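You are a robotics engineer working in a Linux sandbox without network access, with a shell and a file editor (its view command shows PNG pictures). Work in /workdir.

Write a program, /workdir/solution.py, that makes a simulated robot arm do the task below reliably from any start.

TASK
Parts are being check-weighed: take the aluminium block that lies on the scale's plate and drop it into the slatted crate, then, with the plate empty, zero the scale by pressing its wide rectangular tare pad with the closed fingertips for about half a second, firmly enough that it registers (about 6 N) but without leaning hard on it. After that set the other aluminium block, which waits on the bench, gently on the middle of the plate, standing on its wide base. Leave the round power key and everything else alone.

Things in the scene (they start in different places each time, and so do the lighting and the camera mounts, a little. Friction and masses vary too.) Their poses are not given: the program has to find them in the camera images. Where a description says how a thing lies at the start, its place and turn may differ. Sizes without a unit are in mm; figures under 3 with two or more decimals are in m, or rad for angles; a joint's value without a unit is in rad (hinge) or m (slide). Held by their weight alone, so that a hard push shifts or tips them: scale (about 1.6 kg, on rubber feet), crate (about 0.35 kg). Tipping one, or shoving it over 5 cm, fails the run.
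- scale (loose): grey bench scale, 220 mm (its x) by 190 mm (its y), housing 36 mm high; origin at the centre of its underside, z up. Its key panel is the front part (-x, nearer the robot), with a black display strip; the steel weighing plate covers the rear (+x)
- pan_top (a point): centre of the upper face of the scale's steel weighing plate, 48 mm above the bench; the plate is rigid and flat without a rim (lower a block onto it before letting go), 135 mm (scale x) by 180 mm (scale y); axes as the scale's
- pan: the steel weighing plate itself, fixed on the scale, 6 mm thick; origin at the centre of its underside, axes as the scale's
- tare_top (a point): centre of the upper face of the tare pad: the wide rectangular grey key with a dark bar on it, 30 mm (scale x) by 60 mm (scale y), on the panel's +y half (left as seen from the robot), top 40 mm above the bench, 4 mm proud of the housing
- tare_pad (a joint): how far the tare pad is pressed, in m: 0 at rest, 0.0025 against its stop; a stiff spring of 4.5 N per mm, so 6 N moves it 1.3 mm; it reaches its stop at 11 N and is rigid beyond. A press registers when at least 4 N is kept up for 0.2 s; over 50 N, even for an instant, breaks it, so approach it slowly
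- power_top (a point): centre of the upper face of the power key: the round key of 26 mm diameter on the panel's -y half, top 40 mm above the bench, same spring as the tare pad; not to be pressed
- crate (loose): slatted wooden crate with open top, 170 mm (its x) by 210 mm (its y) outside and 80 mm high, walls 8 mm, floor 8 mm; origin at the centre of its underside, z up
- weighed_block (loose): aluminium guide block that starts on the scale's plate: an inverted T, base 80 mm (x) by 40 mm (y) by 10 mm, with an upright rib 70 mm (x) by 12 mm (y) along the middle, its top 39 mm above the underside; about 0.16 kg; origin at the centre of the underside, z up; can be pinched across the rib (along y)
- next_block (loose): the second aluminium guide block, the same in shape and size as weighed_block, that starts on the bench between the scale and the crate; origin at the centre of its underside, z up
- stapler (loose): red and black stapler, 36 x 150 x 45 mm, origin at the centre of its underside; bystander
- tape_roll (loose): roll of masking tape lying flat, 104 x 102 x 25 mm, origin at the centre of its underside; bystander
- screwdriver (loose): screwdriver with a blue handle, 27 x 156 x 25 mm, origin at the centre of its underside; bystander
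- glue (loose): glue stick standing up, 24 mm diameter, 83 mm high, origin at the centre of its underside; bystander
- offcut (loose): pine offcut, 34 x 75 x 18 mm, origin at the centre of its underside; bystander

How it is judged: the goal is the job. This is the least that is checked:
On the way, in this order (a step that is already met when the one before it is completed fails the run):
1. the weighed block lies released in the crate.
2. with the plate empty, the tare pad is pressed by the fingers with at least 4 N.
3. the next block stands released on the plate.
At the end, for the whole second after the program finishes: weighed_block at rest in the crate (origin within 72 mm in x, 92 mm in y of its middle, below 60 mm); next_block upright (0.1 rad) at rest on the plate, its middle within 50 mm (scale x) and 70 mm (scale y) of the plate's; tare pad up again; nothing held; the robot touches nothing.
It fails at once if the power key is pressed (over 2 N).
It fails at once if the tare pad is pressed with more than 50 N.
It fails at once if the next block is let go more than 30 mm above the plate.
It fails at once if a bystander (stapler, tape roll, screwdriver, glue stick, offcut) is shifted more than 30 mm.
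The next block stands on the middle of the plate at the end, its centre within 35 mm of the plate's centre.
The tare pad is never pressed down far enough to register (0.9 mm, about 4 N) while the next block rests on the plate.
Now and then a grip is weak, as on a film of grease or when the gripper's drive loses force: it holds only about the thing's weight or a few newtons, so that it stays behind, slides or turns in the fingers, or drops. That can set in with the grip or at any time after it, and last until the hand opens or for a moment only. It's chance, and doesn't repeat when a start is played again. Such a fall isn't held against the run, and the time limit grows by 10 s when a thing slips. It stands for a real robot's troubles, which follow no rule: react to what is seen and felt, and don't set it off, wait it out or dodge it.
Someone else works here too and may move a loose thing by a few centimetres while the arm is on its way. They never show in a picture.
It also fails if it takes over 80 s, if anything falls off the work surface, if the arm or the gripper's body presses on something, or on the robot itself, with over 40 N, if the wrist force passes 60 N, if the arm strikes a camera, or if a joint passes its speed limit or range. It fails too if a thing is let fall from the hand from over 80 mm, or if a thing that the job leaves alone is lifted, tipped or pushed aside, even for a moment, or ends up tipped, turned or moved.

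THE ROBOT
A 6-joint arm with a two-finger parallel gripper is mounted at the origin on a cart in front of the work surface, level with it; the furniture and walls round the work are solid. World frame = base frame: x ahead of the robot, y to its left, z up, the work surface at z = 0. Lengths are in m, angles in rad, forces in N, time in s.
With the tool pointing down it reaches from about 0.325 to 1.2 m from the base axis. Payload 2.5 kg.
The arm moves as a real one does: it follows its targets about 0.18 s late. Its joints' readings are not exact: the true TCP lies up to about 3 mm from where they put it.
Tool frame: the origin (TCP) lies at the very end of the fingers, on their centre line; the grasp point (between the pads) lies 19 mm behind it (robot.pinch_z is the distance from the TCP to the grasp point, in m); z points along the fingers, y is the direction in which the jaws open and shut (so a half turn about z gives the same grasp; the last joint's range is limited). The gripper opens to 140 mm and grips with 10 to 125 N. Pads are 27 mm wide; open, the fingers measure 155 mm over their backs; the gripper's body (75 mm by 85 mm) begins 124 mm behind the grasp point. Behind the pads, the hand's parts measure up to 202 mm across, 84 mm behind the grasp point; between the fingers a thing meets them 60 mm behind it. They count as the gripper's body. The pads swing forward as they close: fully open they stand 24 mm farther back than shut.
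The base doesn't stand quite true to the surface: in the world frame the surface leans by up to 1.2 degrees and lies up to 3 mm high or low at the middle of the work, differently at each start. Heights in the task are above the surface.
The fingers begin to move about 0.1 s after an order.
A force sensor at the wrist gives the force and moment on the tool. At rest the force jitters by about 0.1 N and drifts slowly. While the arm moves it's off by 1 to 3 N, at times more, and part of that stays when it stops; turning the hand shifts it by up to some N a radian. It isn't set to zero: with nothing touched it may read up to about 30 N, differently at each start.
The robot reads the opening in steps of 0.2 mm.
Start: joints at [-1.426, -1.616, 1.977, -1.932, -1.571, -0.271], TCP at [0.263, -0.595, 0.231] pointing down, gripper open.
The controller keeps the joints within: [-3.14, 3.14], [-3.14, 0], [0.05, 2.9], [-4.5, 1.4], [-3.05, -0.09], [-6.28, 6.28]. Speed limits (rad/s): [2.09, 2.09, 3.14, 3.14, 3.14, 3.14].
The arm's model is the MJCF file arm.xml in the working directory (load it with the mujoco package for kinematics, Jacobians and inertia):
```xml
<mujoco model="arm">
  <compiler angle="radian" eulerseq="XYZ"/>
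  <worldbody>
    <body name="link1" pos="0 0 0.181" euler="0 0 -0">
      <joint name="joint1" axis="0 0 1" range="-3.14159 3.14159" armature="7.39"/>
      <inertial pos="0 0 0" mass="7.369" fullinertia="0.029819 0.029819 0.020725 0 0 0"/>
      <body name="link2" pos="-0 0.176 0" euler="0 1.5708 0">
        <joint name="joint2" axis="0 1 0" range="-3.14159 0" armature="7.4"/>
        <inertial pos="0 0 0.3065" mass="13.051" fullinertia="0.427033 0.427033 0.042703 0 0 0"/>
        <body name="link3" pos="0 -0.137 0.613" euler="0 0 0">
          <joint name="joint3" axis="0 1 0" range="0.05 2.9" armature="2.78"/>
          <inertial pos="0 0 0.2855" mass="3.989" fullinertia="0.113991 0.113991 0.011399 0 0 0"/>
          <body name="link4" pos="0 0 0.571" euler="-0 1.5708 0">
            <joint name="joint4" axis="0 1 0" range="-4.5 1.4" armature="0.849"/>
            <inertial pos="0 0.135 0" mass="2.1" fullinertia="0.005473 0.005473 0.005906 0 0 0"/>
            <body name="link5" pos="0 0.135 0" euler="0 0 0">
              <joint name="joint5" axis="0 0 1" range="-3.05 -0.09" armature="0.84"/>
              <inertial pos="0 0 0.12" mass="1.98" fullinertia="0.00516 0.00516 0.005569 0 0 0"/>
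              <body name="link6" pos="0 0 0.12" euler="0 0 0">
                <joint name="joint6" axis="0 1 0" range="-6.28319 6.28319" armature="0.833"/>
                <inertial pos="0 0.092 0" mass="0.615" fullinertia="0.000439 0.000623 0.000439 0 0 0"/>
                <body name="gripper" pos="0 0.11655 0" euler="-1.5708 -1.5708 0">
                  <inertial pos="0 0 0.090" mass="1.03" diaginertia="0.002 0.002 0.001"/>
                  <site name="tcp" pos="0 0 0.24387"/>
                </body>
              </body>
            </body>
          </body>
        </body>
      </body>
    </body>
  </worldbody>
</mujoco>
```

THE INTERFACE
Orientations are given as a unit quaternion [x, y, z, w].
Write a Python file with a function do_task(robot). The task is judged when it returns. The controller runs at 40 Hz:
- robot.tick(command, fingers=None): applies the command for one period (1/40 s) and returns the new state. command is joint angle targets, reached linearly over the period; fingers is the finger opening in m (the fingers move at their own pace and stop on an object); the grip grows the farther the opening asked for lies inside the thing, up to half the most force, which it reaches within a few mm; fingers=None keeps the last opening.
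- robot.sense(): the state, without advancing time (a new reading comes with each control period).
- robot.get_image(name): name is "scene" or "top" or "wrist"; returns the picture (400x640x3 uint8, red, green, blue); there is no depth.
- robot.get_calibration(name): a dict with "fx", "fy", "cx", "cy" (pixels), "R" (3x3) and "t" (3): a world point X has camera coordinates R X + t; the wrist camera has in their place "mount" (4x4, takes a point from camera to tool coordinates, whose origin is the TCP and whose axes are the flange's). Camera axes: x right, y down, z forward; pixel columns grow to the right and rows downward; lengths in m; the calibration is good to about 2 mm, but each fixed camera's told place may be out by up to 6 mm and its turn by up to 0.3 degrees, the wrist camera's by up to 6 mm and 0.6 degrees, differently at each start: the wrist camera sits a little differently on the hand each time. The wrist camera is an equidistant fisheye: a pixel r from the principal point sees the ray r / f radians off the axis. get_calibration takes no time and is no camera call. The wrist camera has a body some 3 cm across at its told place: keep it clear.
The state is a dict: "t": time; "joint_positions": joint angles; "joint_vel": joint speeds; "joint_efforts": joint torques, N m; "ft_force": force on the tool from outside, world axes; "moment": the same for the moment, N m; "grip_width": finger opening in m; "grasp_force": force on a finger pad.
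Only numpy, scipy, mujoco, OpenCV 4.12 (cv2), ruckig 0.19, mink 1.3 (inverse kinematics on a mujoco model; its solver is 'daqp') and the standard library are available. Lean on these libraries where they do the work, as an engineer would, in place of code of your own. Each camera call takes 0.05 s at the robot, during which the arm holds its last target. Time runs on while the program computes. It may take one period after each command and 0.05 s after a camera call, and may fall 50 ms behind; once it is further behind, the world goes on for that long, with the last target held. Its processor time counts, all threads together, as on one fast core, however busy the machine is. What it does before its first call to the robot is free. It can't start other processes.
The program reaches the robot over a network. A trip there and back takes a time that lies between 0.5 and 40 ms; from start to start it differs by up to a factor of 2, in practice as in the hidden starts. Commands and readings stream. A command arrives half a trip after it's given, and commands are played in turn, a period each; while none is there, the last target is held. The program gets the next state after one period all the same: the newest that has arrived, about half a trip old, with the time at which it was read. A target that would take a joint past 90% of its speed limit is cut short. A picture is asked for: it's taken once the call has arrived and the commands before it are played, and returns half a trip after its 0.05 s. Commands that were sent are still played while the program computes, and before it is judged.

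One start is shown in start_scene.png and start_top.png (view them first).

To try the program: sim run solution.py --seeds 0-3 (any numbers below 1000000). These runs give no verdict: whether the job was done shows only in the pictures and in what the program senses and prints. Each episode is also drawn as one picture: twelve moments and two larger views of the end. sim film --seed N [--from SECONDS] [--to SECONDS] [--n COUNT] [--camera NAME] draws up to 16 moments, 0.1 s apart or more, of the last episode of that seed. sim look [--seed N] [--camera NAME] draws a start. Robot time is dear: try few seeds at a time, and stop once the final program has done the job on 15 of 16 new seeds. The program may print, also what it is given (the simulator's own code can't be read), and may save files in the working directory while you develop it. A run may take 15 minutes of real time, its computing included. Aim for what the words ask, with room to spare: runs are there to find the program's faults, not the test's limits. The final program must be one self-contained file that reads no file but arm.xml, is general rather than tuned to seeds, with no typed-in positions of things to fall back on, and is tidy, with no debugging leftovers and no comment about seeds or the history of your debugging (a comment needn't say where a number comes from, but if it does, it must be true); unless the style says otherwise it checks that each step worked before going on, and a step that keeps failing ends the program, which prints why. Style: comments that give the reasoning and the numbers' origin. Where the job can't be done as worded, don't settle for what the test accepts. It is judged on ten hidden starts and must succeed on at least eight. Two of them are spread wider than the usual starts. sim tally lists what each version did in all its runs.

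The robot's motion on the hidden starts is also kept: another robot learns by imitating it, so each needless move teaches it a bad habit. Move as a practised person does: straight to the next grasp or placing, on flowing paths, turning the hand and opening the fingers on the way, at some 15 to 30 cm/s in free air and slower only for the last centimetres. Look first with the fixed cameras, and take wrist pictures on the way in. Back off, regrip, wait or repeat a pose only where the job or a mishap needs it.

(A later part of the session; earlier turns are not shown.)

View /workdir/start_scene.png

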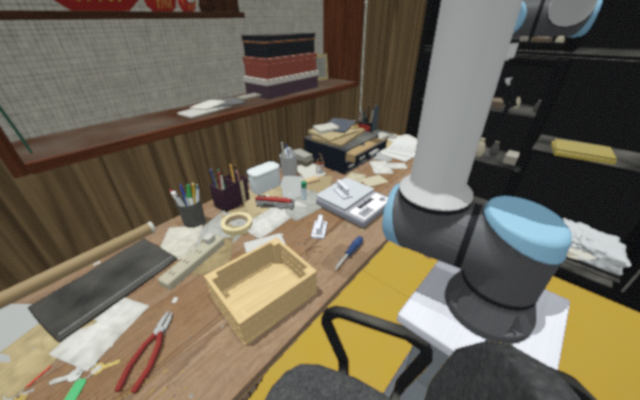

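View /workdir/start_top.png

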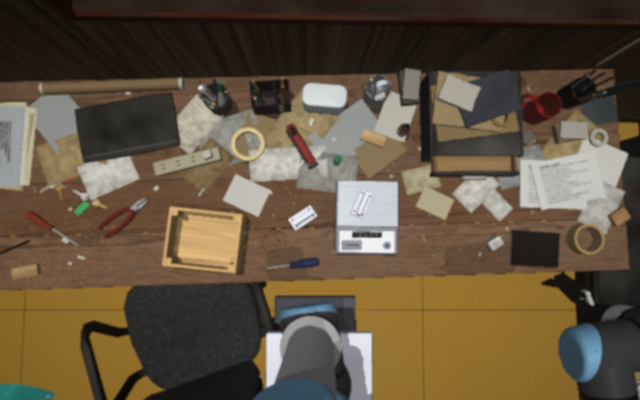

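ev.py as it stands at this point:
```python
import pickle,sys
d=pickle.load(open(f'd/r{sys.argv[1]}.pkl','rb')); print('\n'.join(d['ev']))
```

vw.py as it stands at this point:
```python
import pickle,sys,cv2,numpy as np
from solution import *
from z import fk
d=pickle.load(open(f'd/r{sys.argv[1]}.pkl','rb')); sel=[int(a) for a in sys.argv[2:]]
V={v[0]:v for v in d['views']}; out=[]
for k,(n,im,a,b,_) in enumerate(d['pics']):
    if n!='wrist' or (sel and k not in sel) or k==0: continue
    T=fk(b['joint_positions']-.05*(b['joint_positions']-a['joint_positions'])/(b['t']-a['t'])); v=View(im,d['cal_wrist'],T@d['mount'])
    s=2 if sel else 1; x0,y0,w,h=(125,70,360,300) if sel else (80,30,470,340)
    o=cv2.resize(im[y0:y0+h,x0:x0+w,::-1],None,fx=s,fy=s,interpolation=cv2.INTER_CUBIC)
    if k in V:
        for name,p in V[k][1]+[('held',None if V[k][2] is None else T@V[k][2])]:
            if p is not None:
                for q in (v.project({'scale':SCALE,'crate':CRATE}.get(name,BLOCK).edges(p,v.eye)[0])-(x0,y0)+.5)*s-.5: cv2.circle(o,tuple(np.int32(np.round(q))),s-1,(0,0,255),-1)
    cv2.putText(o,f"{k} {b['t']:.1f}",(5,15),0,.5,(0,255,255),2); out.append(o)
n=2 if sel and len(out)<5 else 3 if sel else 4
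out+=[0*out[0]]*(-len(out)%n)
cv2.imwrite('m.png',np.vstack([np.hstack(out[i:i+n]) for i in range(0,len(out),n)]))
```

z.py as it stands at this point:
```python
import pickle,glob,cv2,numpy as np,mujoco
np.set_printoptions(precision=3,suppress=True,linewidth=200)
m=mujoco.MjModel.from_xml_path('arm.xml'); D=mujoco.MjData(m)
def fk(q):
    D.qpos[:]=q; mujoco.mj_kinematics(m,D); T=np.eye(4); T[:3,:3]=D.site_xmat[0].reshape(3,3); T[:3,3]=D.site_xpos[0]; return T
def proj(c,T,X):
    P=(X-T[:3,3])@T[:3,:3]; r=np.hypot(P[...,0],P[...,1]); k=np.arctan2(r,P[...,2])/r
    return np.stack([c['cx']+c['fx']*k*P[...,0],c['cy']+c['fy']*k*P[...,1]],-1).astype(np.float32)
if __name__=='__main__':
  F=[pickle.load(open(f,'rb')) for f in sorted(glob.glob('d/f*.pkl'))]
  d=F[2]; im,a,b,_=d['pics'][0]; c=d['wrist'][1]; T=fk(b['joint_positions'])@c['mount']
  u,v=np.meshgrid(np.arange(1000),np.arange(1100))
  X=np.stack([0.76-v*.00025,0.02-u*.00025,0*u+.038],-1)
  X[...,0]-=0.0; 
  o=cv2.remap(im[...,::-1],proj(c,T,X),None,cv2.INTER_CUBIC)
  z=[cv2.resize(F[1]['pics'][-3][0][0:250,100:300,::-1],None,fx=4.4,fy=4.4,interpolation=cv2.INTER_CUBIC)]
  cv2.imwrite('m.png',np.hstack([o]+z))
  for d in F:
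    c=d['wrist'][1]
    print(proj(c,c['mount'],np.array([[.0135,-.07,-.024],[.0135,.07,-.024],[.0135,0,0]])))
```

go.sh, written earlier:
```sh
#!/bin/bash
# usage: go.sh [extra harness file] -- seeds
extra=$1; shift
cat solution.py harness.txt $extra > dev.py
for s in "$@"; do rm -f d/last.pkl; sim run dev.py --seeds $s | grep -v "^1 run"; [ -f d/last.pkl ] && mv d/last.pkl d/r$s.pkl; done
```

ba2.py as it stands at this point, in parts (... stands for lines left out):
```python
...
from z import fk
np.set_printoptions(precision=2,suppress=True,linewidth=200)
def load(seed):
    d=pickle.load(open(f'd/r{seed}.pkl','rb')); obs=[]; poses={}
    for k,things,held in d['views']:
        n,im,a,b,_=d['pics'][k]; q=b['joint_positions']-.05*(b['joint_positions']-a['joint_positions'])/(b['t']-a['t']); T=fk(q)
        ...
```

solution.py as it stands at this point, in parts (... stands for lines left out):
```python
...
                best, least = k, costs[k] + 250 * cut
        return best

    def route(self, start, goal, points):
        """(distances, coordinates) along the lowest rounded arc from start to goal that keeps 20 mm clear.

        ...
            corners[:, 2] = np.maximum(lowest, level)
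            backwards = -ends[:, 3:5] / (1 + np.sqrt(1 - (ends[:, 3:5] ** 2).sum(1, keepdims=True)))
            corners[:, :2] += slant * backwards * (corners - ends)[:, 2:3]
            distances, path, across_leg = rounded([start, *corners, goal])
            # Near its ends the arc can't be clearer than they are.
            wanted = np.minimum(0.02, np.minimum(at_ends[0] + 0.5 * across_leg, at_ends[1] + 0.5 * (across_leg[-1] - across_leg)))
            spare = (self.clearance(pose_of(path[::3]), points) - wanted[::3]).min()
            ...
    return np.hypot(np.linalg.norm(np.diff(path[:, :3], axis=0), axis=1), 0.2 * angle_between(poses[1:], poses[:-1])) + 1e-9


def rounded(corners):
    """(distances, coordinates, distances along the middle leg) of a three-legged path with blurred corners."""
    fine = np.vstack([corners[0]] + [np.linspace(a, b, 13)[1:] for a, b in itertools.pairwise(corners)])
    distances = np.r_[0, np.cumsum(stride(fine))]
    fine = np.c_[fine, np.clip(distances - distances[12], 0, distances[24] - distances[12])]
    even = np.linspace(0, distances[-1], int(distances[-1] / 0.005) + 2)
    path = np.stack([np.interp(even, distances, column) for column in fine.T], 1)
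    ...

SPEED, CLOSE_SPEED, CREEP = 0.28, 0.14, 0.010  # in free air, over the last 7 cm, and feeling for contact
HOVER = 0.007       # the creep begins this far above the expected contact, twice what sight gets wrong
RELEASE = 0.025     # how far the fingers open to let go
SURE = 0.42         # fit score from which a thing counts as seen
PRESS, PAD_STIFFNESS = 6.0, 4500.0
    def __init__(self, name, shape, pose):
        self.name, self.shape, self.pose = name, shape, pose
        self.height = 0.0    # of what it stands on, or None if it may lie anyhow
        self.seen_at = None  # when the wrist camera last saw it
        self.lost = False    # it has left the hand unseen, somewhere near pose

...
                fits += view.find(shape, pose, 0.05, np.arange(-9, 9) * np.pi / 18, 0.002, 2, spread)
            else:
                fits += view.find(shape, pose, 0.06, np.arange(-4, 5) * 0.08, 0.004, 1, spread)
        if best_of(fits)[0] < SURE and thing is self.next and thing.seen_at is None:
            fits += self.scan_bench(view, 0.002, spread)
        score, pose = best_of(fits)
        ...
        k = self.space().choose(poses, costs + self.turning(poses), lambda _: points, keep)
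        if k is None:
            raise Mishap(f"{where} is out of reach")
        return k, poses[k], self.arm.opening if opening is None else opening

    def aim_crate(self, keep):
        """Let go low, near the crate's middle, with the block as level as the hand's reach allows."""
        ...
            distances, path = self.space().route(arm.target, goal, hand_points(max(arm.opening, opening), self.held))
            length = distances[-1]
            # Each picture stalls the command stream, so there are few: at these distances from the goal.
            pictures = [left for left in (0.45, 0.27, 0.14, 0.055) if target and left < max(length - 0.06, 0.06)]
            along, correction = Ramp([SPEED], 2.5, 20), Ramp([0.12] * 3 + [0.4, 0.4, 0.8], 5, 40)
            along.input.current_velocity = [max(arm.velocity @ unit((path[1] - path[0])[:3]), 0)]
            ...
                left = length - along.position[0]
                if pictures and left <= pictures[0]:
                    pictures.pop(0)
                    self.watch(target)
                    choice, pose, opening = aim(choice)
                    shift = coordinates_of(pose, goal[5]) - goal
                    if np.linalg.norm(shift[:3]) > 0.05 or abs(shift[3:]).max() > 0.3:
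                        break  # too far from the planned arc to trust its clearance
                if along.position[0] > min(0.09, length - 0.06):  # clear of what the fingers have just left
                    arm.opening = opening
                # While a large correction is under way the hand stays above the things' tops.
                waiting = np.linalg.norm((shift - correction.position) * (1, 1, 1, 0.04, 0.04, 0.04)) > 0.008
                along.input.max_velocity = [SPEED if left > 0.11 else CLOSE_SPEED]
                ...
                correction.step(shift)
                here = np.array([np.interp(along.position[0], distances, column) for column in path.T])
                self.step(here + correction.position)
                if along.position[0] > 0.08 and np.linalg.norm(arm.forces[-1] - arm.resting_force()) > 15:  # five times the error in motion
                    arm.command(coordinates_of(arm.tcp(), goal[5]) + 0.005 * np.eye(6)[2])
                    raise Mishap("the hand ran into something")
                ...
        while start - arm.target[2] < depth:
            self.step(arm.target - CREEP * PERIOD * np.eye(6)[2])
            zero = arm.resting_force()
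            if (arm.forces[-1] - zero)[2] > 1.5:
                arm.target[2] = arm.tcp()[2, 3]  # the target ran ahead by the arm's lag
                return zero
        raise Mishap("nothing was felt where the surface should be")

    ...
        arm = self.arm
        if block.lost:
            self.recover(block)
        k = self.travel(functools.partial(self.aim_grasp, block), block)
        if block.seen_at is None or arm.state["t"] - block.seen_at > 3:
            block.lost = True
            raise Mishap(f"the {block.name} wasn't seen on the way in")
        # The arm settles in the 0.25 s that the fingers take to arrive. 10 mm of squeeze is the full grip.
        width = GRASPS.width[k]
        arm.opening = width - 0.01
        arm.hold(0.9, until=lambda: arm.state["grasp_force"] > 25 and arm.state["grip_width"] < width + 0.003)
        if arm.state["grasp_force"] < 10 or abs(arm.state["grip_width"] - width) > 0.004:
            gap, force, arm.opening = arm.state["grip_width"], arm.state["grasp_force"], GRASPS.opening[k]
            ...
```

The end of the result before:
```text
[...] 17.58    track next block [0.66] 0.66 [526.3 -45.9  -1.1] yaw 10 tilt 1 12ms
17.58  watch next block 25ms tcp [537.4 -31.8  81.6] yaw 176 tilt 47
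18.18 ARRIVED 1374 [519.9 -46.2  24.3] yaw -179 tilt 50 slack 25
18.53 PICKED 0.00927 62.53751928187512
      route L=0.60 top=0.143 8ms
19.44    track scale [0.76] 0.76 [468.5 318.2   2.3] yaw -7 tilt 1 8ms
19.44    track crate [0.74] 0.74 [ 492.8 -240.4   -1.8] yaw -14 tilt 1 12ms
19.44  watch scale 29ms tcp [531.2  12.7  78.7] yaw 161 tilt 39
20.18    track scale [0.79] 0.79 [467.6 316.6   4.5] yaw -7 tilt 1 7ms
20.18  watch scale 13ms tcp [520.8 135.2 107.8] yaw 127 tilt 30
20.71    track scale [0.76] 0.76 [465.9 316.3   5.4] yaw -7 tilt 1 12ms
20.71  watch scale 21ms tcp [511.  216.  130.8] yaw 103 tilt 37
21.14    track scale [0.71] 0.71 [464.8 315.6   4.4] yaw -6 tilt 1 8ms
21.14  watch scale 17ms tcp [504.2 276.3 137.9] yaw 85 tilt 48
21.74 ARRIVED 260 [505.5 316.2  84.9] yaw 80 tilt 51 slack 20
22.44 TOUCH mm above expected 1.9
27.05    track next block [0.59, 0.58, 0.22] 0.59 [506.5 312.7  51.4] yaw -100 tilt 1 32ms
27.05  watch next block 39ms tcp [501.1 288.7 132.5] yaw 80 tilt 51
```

```bash
cd /workdir; python3 - <<'E'
s=open('solution.py').read()
def rep(a,b):
    global s
    assert a in s,a
    s=s.replace(a,b)
# level swing
rep('''            distances, path, across_leg = rounded([start, *corners, goal])
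''','''            distances, path, across_leg = rounded(start, self.crossing(*corners), goal)
''')
rep('''    def route(self''','''    def crossing(self, start, goal):
        """Coordinates from start to goal. The lean swings round with the spin, which keeps a held block
        level, unless that leaves the reach; a straight blend never does."""
        straight = np.linspace(start, goal, 13)
        ends = (straight[[0, -1], 3] + 1j * straight[[0, -1], 4]) * np.exp(-1j * straight[[0, -1], 5])
        lean = np.linspace(*ends, 13) * np.exp(1j * straight[:, 5])
        swung = np.c_[straight[:, :3], lean.real, lean.imag, straight[:, 5]]
        return swung if np.isfinite(self.strain(pose_of(swung[1:-1]))).all() else straight

    def route(self''')
rep('''def rounded(corners):''','''def rounded(start, crossing, goal):''')
rep('''    fine = np.vstack([corners[0]] + [np.linspace(a, b, 13)[1:] for a, b in itertools.pairwise(corners)])
''','''    fine = np.vstack([start, crossing, goal])
''')
rep("np.clip(distances - distances[12], 0, distances[24] - distances[12])","np.clip(distances, distances[1], distances[-2]) - distances[1]")
rep("(0.45, 0.27, 0.14, 0.055) if target","(0.8, 0.45, 0.27, 0.14, 0.055) if target")
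rep('''                if along.position[0] > min(0.09, length - 0.06):  # clear of what the fingers have just left
                    arm.opening = opening
''','''                # The fingers change once clear of what they have left; a grip is eased only for the last stretch.
                if (left < 0.07) if self.load else (along.position[0] > min(0.09, length - 0.06)):
                    arm.opening = opening
''')
rep("self.arm.opening if opening is None else opening\n","self.width - LIGHT_SQUEEZE if opening is None else opening\n")
rep("RELEASE = 0.025 ","FULL_SQUEEZE, LIGHT_SQUEEZE = 0.01, 0.0007\nRELEASE = 0.025 ")
rep("arm.opening = width - 0.01\n","arm.opening = width - FULL_SQUEEZE\n")
rep("if along.position[0] > 0.08 and np","if along.position[0] > 0.08 and not (creep and left < 0.01) and np")
rep('''            if (arm.forces[-1] - zero)[2] > 1.5:
                arm.target[2] = arm.tcp()[2, 3]  # the target ran ahead by the arm's lag
''','''            height = arm.tcp()[2, 3]
            if (arm.forces[-1] - zero)[2] > (1.5 if height < start else 12 if self.load else 3):
                arm.target[2] = height + 0.0003  # the target ran ahead by the arm's lag
''')
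rep('''        k = self.travel(functools.partial(self.aim_grasp, block), block)
        if block.seen_at is None or arm.state["t"] - block.seen_at > 3:
            block.lost = True
            raise Mishap(f"the {block.name} wasn't seen on the way in")
''','''        k = self.travel(functools.partial(self.aim_grasp, block), block)
''')
rep('''                    self.watch(target)
                    choice''','''                    self.watch(target)
                    if not pictures and target.shape is BLOCK and arm.state["t"] - target.seen_at > 1.5:
                        target.lost = True  # going down on a guess could land a finger on the rib
                        raise Mishap(f"the {target.name} isn't seen where it should be")
                    choice''')
rep("self.seen_at = None  #","self.seen_at = -np.inf  #")
rep("thing.seen_at is None","thing.seen_at < 0")
open('solution.py','w').write(s)
E
./go.sh "" 8 20 14 22; for s in 8 20 14 22; do echo; python3 ev.py $s | grep -vE "route|watch" | cut -c1-120; done
```

```text
seed 8: ran (18.91 s, 0.14 s of it while the program computed)
  peaks (forces smoothed over 0.04 s; joint_speed as a share of its limit): {'wrist_N': 13.83, 'joint_speed': 0.38}; upsets: ['crate was moved 16 mm at 6.4 s']
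  printed:
    done: the next block stands 2 mm from the plate's middle
seed 8 drawn, picture: /workdir/pics/film_16_8.png
seed 20: ran (22.94 s, 0.25 s of it while the program computed)
  peaks (forces smoothed over 0.04 s; joint_speed as a share of its limit): {'wrist_N': 22.16, 'joint_speed': 0.26}; upsets: ['crate was moved 26 mm at 1.9 s']
  printed:
    done: the next block stands 0 mm from the plate's middle
seed 20 drawn, picture: /workdir/pics/film_17_20.png
seed 14: ran (22.09 s, 0.26 s of it while the program computed)
  peaks (forces smoothed over 0.04 s; joint_speed as a share of its limit): {'wrist_N': 11.84, 'joint_speed': 0.26}
  printed:
    done: the next block stands 0 mm from the plate's middle
seed 14 drawn, picture: /workdir/pics/film_18_14.png
seed 22: ran (23.73 s, 0.23 s of it while the program computed)
  peaks (forces smoothed over 0.04 s; joint_speed as a share of its limit): {'wrist_N': 13.68, 'joint_speed': 0.33}
  printed:
    clearing the plate, at 5.6 s: the weighed block slipped out of the fingers
    done: the next block stands 1 mm from the plate's middle
seed 22 drawn, picture: /workdir/pics/film_19_22.png

0.00 up [0.268 0.242] limit -0.257 tipshift [-1.506 -2.529  1.872] 0.89
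0.00 top scale [556.8 -85.2  -0.1] yaw 8 tilt 0
0.00 top crate [494.5 223.1  -0.1] yaw -4 tilt 0
0.00 top weighed block [633.4 -75.9  47.7] yaw 85 tilt 0
0.00 top next block [429.5  61.2  -0.1] yaw 10 tilt 0
3.16    track scale [0.75] 0.75 [559.1 -83.2   1.4] yaw 8 tilt 0 4ms
3.16    track weighed block [0.65] 0.65 [632.3 -72.5  48.9] yaw 93 tilt 0 4ms
3.78 ARRIVED 1172 [632.3 -72.4  64.1] yaw -87 tilt 0 slack 81
4.08 PICKED 0.009064 63.770002126693726
5.47    track scale [0.75] 0.75 [558.8 -84.1   1.8] yaw 9 tilt 0 8ms
6.19    track scale [0.76] 0.76 [559.1 -84.5   2.2] yaw 9 tilt 0 6ms
6.19    track crate [0.51, 0.52] 0.52 [495.2 225.7   1.4] yaw -3 tilt 0 16ms
6.73    track scale [0.67] 0.67 [559.4 -85.1   2.6] yaw 9 tilt 0 10ms
6.73    track crate [0.18, 0.79] 0.79 [504.6 237.9   2.1] yaw -3 tilt 0 20ms
7.12    track crate [0.78] 0.78 [505.1 237.6   2.1] yaw -4 tilt 0 8ms
7.75 ARRIVED 459 [499.5 217.5  55.2] yaw 60 tilt 30 slack 10
8.81    track crate [0.79] 0.79 [504.9 236.4   2.6] yaw -4 tilt 0 12ms
9.35    track scale [0.42, 0.42] 0.42 [557.9 -85.9   3.7] yaw 9 tilt 0 20ms
9.35    track crate [0.77] 0.77 [505.1 236.6   1.9] yaw -4 tilt 0 8ms
9.74    track scale [0.75] 0.75 [558.6 -85.1   2.6] yaw 8 tilt 0 10ms
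9.74    track crate [0.75] 0.75 [505.1 237.2   1.3] yaw -4 tilt 0 12ms
9.74    track next block [0.66] 0.66 [431.9  60.2   2.5] yaw 10 tilt 0 12ms
10.34 ARRIVED 102 [469.3 -53.5  49.8] yaw 30 tilt 0 slack 106
11.32 TOUCH mm above expected -0.8
12.51    track scale [0.73] 0.73 [558.3 -83.4   3.4] yaw 8 tilt 0 8ms
12.51    track crate [0.77] 0.77 [505.  239.    1.9] yaw -4 tilt 0 8ms
12.51    track next block [0.67] 0.67 [431.9  61.9   3.2] yaw 10 tilt 0 8ms
12.90    track scale [0.72] 0.72 [558.5 -83.7   2.8] yaw 8 tilt 0 12ms
12.90    track crate [0.79] 0.79 [504.9 238.9   1.7] yaw -4 tilt 0 12ms
12.90    track next block [0.75] 0.75 [431.7  61.8   2.8] yaw 10 tilt 0 12ms
13.53 ARRIVED 437 [434.9  62.5  20.3] yaw 10 tilt 10 slack 28
13.82 PICKED 0.008858 63.997814655303955
14.82    track scale [0.74] 0.74 [559.2 -85.    2.3] yaw 8 tilt 0 12ms
14.82    track crate [0.77] 0.77 [505.3 238.    1.9] yaw -4 tilt 0 8ms
15.21    track crate [0.76] 0.76 [505.2 237.7   1.3] yaw -4 tilt 0 6ms
15.81 ARRIVED 10 [602.3 -78.2  74.5] yaw 10 tilt 10 slack 121
16.56 TOUCH mm above expected 1.4
17.60    track scale [0.51] 0.51 [558.  -84.4   2.3] yaw 8 tilt 0 12ms
17.60    track next block [0.58, 0.58, 0.29] 0.58 [599.3 -79.4  51.2] yaw 10 tilt 0 56ms

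0.00 up [-0.829  0.868] limit -0.213 tipshift [-0.002 -0.818  0.737] 0.85
0.00 top scale [438.2 280.1   0.4] yaw 0 tilt 1
0.00 top crate [ 488.4 -276.7    0.4] yaw 13 tilt 1
0.00 top weighed block [480.4 333.4  49. ] yaw 11 tilt 1
0.00 top next block [431.7  12.8  -3.6] yaw 93 tilt 1
2.14    track crate [0.19, 0.61] 0.61 [ 467.  -254.7    5.7] yaw 14 tilt 1 31ms
3.46    track next block [0.6] 0.6 [433.9  16.8  -1.8] yaw 93 tilt 1 12ms
4.15    track scale [0.7] 0.7 [442.1 284.   -4.3] yaw 0 tilt 1 8ms
4.15    track weighed block [0.45, 0.45, 0.22] 0.45 [484.6 338.   43.5] yaw 11 tilt 1 36ms
4.69    track scale [0.71] 0.71 [442.9 284.5  -3.5] yaw 1 tilt 1 6ms
4.69    track weighed block [0.42, 0.42, 0.18] 0.42 [485.1 337.8  44.3] yaw 11 tilt 1 36ms
5.08    track weighed block [0.38, 0.38, 0.17] 0.38 [485.1 337.8  44.3] yaw 11 tilt 1 32ms
5.71 ARRIVED 1689 [480.7 358.   68.3] yaw 103 tilt 59 slack 6
6.01 PICKED 0.067156 65.12477965447873
7.42    track scale [0.74] 0.74 [443.1 284.7  -4.6] yaw 1 tilt 1 12ms
8.14    track next block [0.46, 0.46, 0.22] 0.46 [435.2  15.6  -0.7] yaw 93 tilt 1 34ms
8.66    track next block [0.6] 0.6 [435.4  15.2  -0.7] yaw 93 tilt 1 8ms
9.07    track crate [0.43, 0.43] 0.43 [ 468.2 -256.1    5.3] yaw 14 tilt 1 19ms
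9.07    track next block [0.63] 0.63 [435.1  15.1  -0.7] yaw 93 tilt 1 8ms
9.68 ARRIVED 732 [ 464.2 -233.5   47.6] yaw 100 tilt 36 slack 500
11.21    track next block [0.56] 0.56 [435.2  15.8  -0.7] yaw 93 tilt 1 12ms
11.93    track scale [0.67] 0.67 [443.  285.   -5.3] yaw 1 tilt 1 12ms
12.47    track scale [0.72] 0.72 [443.3 285.5  -4.5] yaw 1 tilt 1 10ms
13.46 ARRIVED 393 [356.  336.8  51.5] yaw 105 tilt 54 slack 29
14.23 TOUCH mm above expected 1.2
15.68    track scale [0.62] 0.62 [443.  285.4  -3.4] yaw 1 tilt 1 15ms
16.23    track scale [0.65] 0.65 [442.6 285.3  -4.7] yaw 1 tilt 1 11ms
16.62    track scale [0.65] 0.65 [442.2 285.9  -6. ] yaw 1 tilt 1 8ms
16.62    track next block [0.55, 0.55, 0.3] 0.55 [434.6  16.9  -2. ] yaw 93 tilt 1 32ms
17.24 ARRIVED 584 [433.6  30.5  22.4] yaw 93 tilt 44 slack 296
17.54 PICKED 0.009476 63.04787504573369
18.18    track scale [0.65] 0.65 [442.1 286.2  -5.8] yaw 1 tilt 1 8ms
18.73    track scale [0.7] 0.7 [442.5 285.3  -4.5] yaw 1 tilt 1 8ms
19.14    track scale [0.76] 0.76 [442.6 285.3  -3.9] yaw 1 tilt 1 15ms
19.72 ARRIVED 90 [481.4 300.2  76.1] yaw 91 tilt 44 slack 25
20.59 TOUCH mm above expected 0.1
21.63    track scale [0.57] 0.57 [442.6 285.5  -3.5] yaw 1 tilt 1 8ms
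21.63    track next block [0.46, 0.46, 0.34] 0.46 [482.2 286.5  45. ] yaw 90 tilt 1 36ms

0.00 up [-0.68   0.578] limit -0.221 tipshift [-2.408  0.148  2.588] 0.84
0.00 top scale [471.8 229.9   0.4] yaw 10 tilt 1
0.00 top crate [ 523.2 -218.8    0.4] yaw 6 tilt 1
0.00 top weighed block [515.1 228.2  48.8] yaw 99 tilt 1
0.00 top next block [604.7 232.9  -0.8] yaw 65 tilt 1
1.71    track crate [0.71] 0.71 [ 525.4 -228.2    5.4] yaw 6 tilt 1 6ms
3.03    track crate [0.72] 0.72 [ 524.5 -227.9    5.1] yaw 6 tilt 1 8ms
3.73    track scale [0.72] 0.72 [476.9 222.2  -0.3] yaw 10 tilt 1 11ms
3.73    track weighed block [0.26, 0.65, 0.36] 0.65 [520.7 220.9  48.1] yaw 99 tilt 1 60ms
3.73    track next block [0.18, 0.25, 0.25, 0.17, 0.19, 0.19] 0.58 [664.8  94.    3.5] yaw 44 tilt 1 372ms
4.40    track scale [0.75] 0.75 [476.4 222.8  -0.2] yaw 10 tilt 1 12ms
4.40    track weighed block [0.65] 0.65 [520.1 220.4  48.2] yaw 100 tilt 1 12ms
4.40    track next block [0.56] 0.56 [664.4  94.2   3.4] yaw 45 tilt 1 8ms
4.81    track scale [0.77] 0.77 [476.4 224.   -1.3] yaw 10 tilt 1 10ms
4.81    track weighed block [0.58, 0.58, 0.26] 0.58 [520.3 221.6  47.2] yaw 100 tilt 1 36ms
5.43 ARRIVED 542 [518.2 232.4  69.9] yaw 100 tilt 34 slack 23
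5.73 PICKED 0.009064 63.87343782440439
6.64    track scale [0.75] 0.75 [476.1 220.6  -0.9] yaw 10 tilt 1 10ms
7.38    track scale [0.74] 0.74 [476.3 219.5  -0.6] yaw 10 tilt 1 11ms
7.38    track next block [0.59] 0.59 [664.2  91.9   2.8] yaw 45 tilt 1 8ms
7.93    track next block [0.58] 0.58 [664.   91.5   2.9] yaw 45 tilt 1 12ms
8.34    track crate [0.64] 0.64 [ 524.1 -228.2    3.4] yaw 6 tilt 1 8ms
8.94 ARRIVED 720 [ 522.1 -216.8   48.7] yaw 100 tilt 30 slack 437
10.21    track next block [0.6] 0.6 [663.4  95.7   2.9] yaw 45 tilt 1 7ms
10.93    track scale [0.72] 0.72 [476.5 220.9   0.6] yaw 10 tilt 1 12ms
10.93    track next block [0.6] 0.6 [663.5  93.3   4. ] yaw 44 tilt 1 12ms
11.48    track scale [0.71] 0.71 [476.3 222.2  -0.2] yaw 10 tilt 1 12ms
11.48    track next block [0.64] 0.64 [664.1  93.9   3.2] yaw 44 tilt 1 12ms
11.88    track scale [0.52, 0.52] 0.52 [476. 222.  -1.] yaw 10 tilt 1 36ms
11.88    track next block [0.66] 0.66 [664.5  93.6   2.4] yaw 44 tilt 1 12ms
12.48 ARRIVED 327 [385.1 262.4  52.2] yaw 90 tilt 34 slack 30
13.43 TOUCH mm above expected -0.4
15.01    track scale [0.68] 0.68 [475.7 223.2  -1.2] yaw 10 tilt 1 12ms
15.01    track next block [0.64] 0.64 [664.6  94.    2.3] yaw 44 tilt 1 12ms
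15.53    track scale [0.7] 0.7 [474.9 223.6  -0.7] yaw 10 tilt 1 5ms
15.53    track next block [0.47, 0.46, 0.18] 0.47 [663.8  94.2   2.9] yaw 44 tilt 1 32ms
15.96    track scale [0.76] 0.76 [473.8 224.4  -1. ] yaw 10 tilt 1 11ms
15.96    track next block [0.54, 0.54, 0.29] 0.54 [663.   95.3   2.5] yaw 45 tilt 1 52ms
16.56 ARRIVED 542 [670.3 103.1  25.4] yaw 45 tilt 35 slack 98
16.86 PICKED 0.008858 63.614662619584124
17.87    track scale [0.7] 0.7 [472.8 225.   -0.2] yaw 11 tilt 1 8ms
18.88 ARRIVED 65 [515.7 242.8  77.9] yaw 66 tilt 35 slack 24
19.73 TOUCH mm above expected 0.4
20.78    track next block [0.61, 0.61, 0.14] 0.61 [511.7 232.8  48.6] yaw 65 tilt 1 56ms

0.00 up [0.325 0.473] limit -0.257 tipshift [-1.874  0.073  5.299] 0.9
0.00 top scale [537.5 142.2  -0.2] yaw -14 tilt 1
0.00 top crate [ 431.4 -118.8   -0.2] yaw 14 tilt 1
0.00 top weighed block [577.7 151.7  47.6] yaw -79 tilt 1
0.00 top next block [593.1 -95.3   0.3] yaw 50 tilt 1
2.26    track crate [0.67] 0.67 [ 434.5 -118.6    2.9] yaw 14 tilt 1 11ms
2.26    track next block [0.71] 0.71 [596.9 -93.7   0.6] yaw 51 tilt 1 8ms
2.99    track crate [0.78] 0.78 [ 435.  -118.2    3.3] yaw 14 tilt 1 8ms
2.99    track next block [0.7] 0.7 [597.8 -93.    0.5] yaw 51 tilt 1 12ms
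3.54    track scale [0.77] 0.77 [540.2 143.4  -1.9] yaw -14 tilt 1 6ms
3.54    track crate [0.71] 0.71 [ 434.8 -120.2    4. ] yaw 14 tilt 1 8ms
3.54    track next block [0.68] 0.68 [597.7 -95.1  -0.2] yaw 51 tilt 1 12ms
3.95    track scale [0.76] 0.76 [540.6 144.1  -1.9] yaw -14 tilt 1 10ms
3.95    track crate [0.57] 0.57 [ 435.5 -118.8    3.4] yaw 14 tilt 1 12ms
3.95    track weighed block [0.63] 0.63 [579.3 153.5  46. ] yaw -79 tilt 1 12ms
4.55 ARRIVED 290 [577.9 161.4  66.7] yaw -79 tilt 25 slack 5
4.85 PICKED 0.009064 63.82640011524927
6.11 RECOVERED [0.6, 0.53, 0.28, 0.27, 0.23, 0.2, 0.19, 0.18] [580.2 147.9  46.9] yaw 101 tilt 1 155ms
6.52    track scale [0.77] 0.77 [540.3 142.9  -1. ] yaw -14 tilt 1 8ms
6.52    track crate [0.49, 0.49] 0.49 [ 435.2 -119.9    4.1] yaw 14 tilt 1 20ms
6.52    track weighed block [0.61, 0.61, 0.19] 0.61 [580.3 147.9  46.9] yaw 101 tilt 1 32ms
7.09 ARRIVED 1067 [579.1 155.6  67.8] yaw -79 tilt 25 slack 12
7.39 PICKED 0.008858 64.03603078454921
8.38    track scale [0.77] 0.77 [539.2 141.2  -1.9] yaw -14 tilt 1 8ms
8.38    track crate [0.62, 0.62] 0.62 [ 434.  -122.     4.9] yaw 14 tilt 1 16ms
8.93    track crate [0.81] 0.81 [ 434.5 -119.7    4.3] yaw 14 tilt 1 12ms
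8.93    track next block [0.68] 0.68 [597.7 -94.4  -0.2] yaw 51 tilt 1 8ms
9.33    track crate [0.78] 0.78 [ 433.7 -120.1    2.7] yaw 14 tilt 1 8ms
9.33    track next block [0.7] 0.7 [596.2 -95.1  -0.2] yaw 51 tilt 1 8ms
9.96 ARRIVED 1848 [ 431.9 -110.    55.2] yaw -80 tilt 0 slack 170
11.44    track scale [0.45, 0.45] 0.45 [540.3 143.6  -0.8] yaw -14 tilt 1 20ms
11.44    track crate [0.82] 0.82 [ 434.2 -119.5    4.5] yaw 14 tilt 1 8ms
11.44    track next block [0.66] 0.66 [597.4 -94.6   0.9] yaw 51 tilt 1 8ms
12.18    track scale [0.77] 0.77 [540.7 145.1   0.1] yaw -13 tilt 1 5ms
12.18    track crate [0.73] 0.73 [ 436.3 -119.2    4.1] yaw 14 tilt 1 12ms
12.18    track next block [0.74] 0.74 [599.6 -93.2   1.8] yaw 51 tilt 1 12ms
12.71    track scale [0.74] 0.74 [541.3 144.8   1.1] yaw -13 tilt 1 12ms
12.71    track crate [0.46, 0.35] 0.46 [ 436.2 -118.1    5.2] yaw 14 tilt 1 32ms
12.71    track next block [0.73] 0.73 [599.8 -93.5   2.5] yaw 51 tilt 1 12ms
13.14    track scale [0.6, 0.6] 0.6 [541.  144.2   0.7] yaw -13 tilt 1 22ms
13.14    track next block [0.71] 0.71 [598.4 -93.9   2.1] yaw 50 tilt 1 8ms
13.74 ARRIVED 222 [475.5 217.   54.3] yaw 60 tilt 30 slack 17
14.77 TOUCH mm above expected -1.2
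16.52    track scale [0.74] 0.74 [541.6 141.1  -0.1] yaw -14 tilt 1 12ms
17.07    track scale [0.77] 0.77 [540.4 143.4  -1.5] yaw -14 tilt 1 8ms
17.48    track scale [0.78] 0.78 [540.1 143.7  -3.5] yaw -14 tilt 1 8ms
17.48    track next block [0.71] 0.71 [596.7 -95.   -1.9] yaw 51 tilt 1 12ms
18.08 ARRIVED 500 [601.8 -88.7  18.8] yaw 51 tilt 24 slack 242
18.38 PICKED 0.009064 63.528205960247135
18.97    track scale [0.78] 0.78 [539.3 144.5   0.2] yaw -14 tilt 1 4ms
19.52    track scale [0.76] 0.76 [540.1 143.5  -1.6] yaw -14 tilt 1 8ms
19.93    track scale [0.78] 0.78 [540.6 145.9  -2.2] yaw -13 tilt 1 10ms
20.52 ARRIVED 50 [585.  143.3  73.3] yaw 50 tilt 24 slack 21
21.38 TOUCH mm above expected 0.4
22.43    track next block [0.62, 0.62, 0.17] 0.62 [580.8 137.2  46.1] yaw 50 tilt 1 40ms
```

View /workdir/pics/film_17_20.png

```bash
cd /workdir; python3 vw.py 20 4 5 6 11 19 23; cat > prof.py <<'E'
import pickle,sys,numpy as np,cv2
from z import fk
rows=[]
for seed in sys.argv[1:]:
    d=pickle.load(open(f'd/r{seed}.pkl','rb')); S=[x[2] for x in d['ticks']]
    t=np.array([s['t'] for s in S]); P=np.array([fk(s['joint_positions'])[:3,3] for s in S])
    v=np.array([np.linalg.norm(fk(s['joint_positions']+1e-3*s['joint_vel'])[:3,3]-p)*1e3 for s,p in zip(S,P)])
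    F=np.array([s['ft_force'][2] for s in S]); F-=np.median(F); W=np.array([s['grip_width'] for s in S])
    im=np.full((300,1900,3),255,np.uint8); x=t*55
    for k in range(4): cv2.line(im,(0,280-k*80),(1400,280-k*80),(220,220,220))
    for k in range(26): cv2.line(im,(k*55,0),(k*55,300),(235,235,235))
    for y,c in ((v*800,(255,0,0)),(P[:,2]*800,(0,160,0)),(F*8,(0,0,255)),(W*800,(150,150,150))): cv2.polylines(im,[np.int32(np.c_[x,280-y])],False,c,1,cv2.LINE_AA)
    cv2.polylines(im,[np.int32(np.c_[1620-P[:,1]*550,290-P[:,2]*550])],False,(0,0,0),1,cv2.LINE_AA)
    cv2.polylines(im,[np.int32(np.c_[1620-P[:,1]*550,260-P[:,0]*350])],False,(200,0,200),1,cv2.LINE_AA)
    cv2.putText(im,seed,(5,20),0,.6,(0,0,0)); rows.append(im)
    for n,z in d.get('touch',[]):
        f=np.array([s['ft_force'][2]-z[2] for s in S[n-25:n+40]]); print(seed,'before',np.round([f[:22].min(),f[:22].max()],1),'peak',f.max().round(1),'t>4N',(f>4).sum()/40,'after',f[24:56:2].round(1))
cv2.imwrite('m2.png',np.vstack(rows))
E
python3 prof.py 8 20 14 22
```

View /workdir/m.png

View /workdir/m2.png

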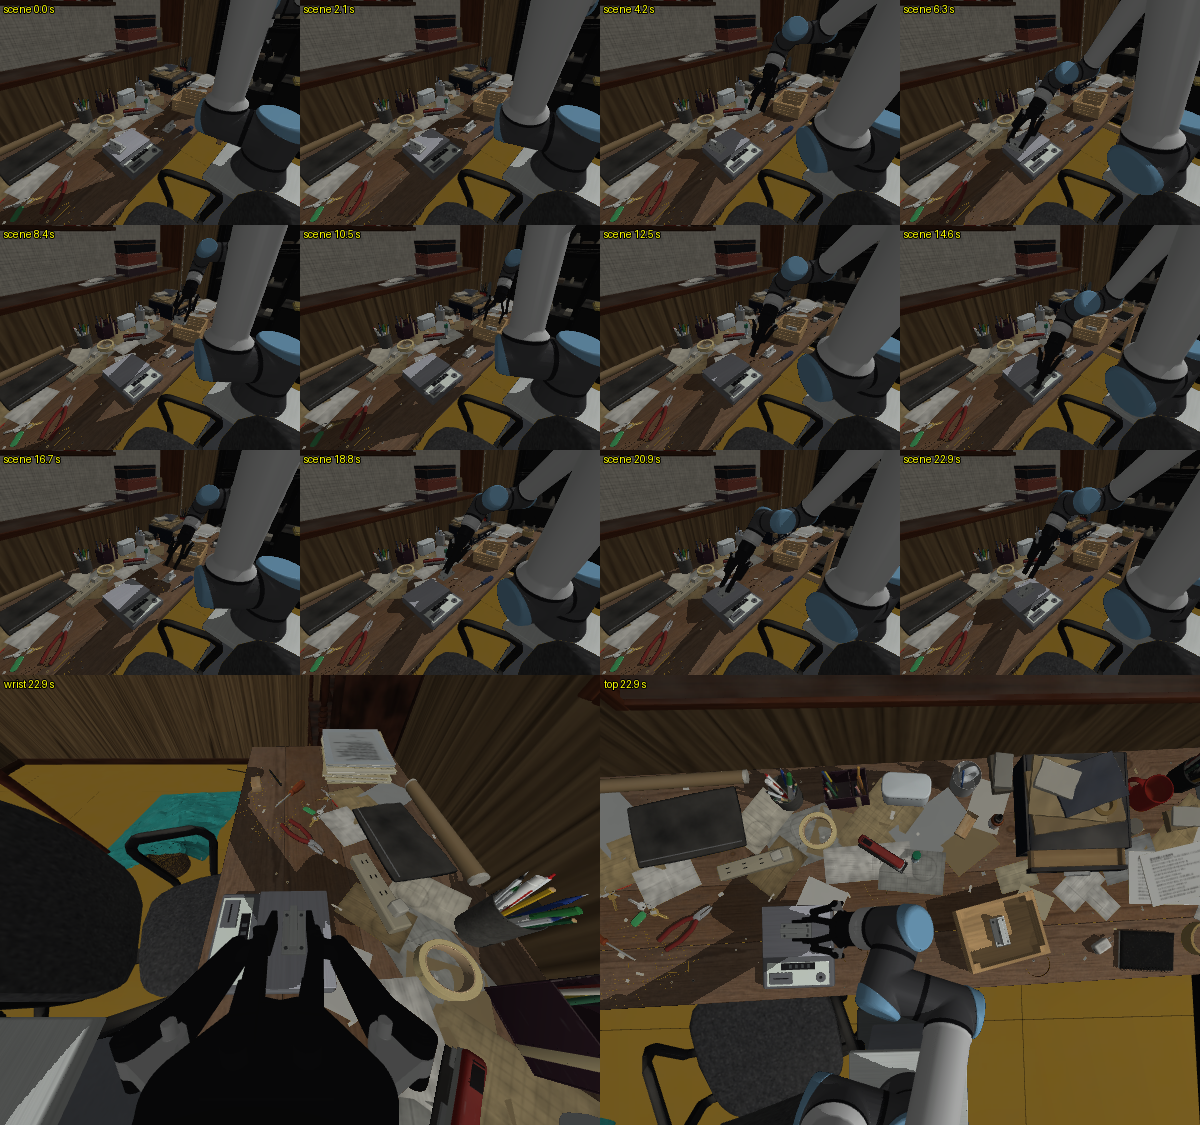

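```text
8 before [-0.2  0.3] peak 5.5 t>4N 0.65 after [1.5 3.1 4.2 4.8 5.  5.3 5.2 5.3 5.4 5.4 5.4 5.4 5.3 5.4 5.2 3.9]
8 before [-0.6  0.2] peak 12.7 t>4N 0.125 after [ 8.1 12.7  8.4  1.7  1.7  1.8  1.6  1.6  1.4  1.2  1.4  1.3  1.2  1.4  1.6  1.7]
20 before [-0.1  0.5] peak 5.5 t>4N 0.7 after [2.  3.3 4.2 4.7 5.  5.2 5.2 5.3 5.4 5.3 5.4 5.4 5.4 5.5 5.3 4.8]
20 before [-0.3  0.2] peak 14.7 t>4N 0.125 after [ 8.  14.7 10.9  1.6  1.6  1.8  1.7  1.7  1.3  1.3  1.2  1.1  1.   0.4  1.2  2.1]
14 before [-0.2  0.3] peak 5.3 t>4N 0.725 after [1.7 2.9 4.  4.5 4.9 4.9 5.  5.1 5.1 5.2 5.1 5.2 5.1 5.2 5.2 5. ]
14 before [-0.3  0.2] peak 12.0 t>4N 0.15 after [ 6.8 12.   9.6  1.6  1.9  2.   1.8  1.8  1.7  1.2  1.2  0.9  0.5  1.1  1.4  0.8]
22 before [-0.3  0.1] peak 5.2 t>4N 0.725 after [1.9 3.3 4.3 4.6 4.9 4.9 5.  5.1 5.2 5.1 5.2 5.2 5.2 5.2 5.1 5. ]
22 before [-0.7  0.1] peak 12.8 t>4N 0.15 after [ 7.8 12.8  9.9  1.6  1.8  2.   1.9  1.7  1.6  1.2  0.8  0.6  0.2  1.   1.6  1.6]
```

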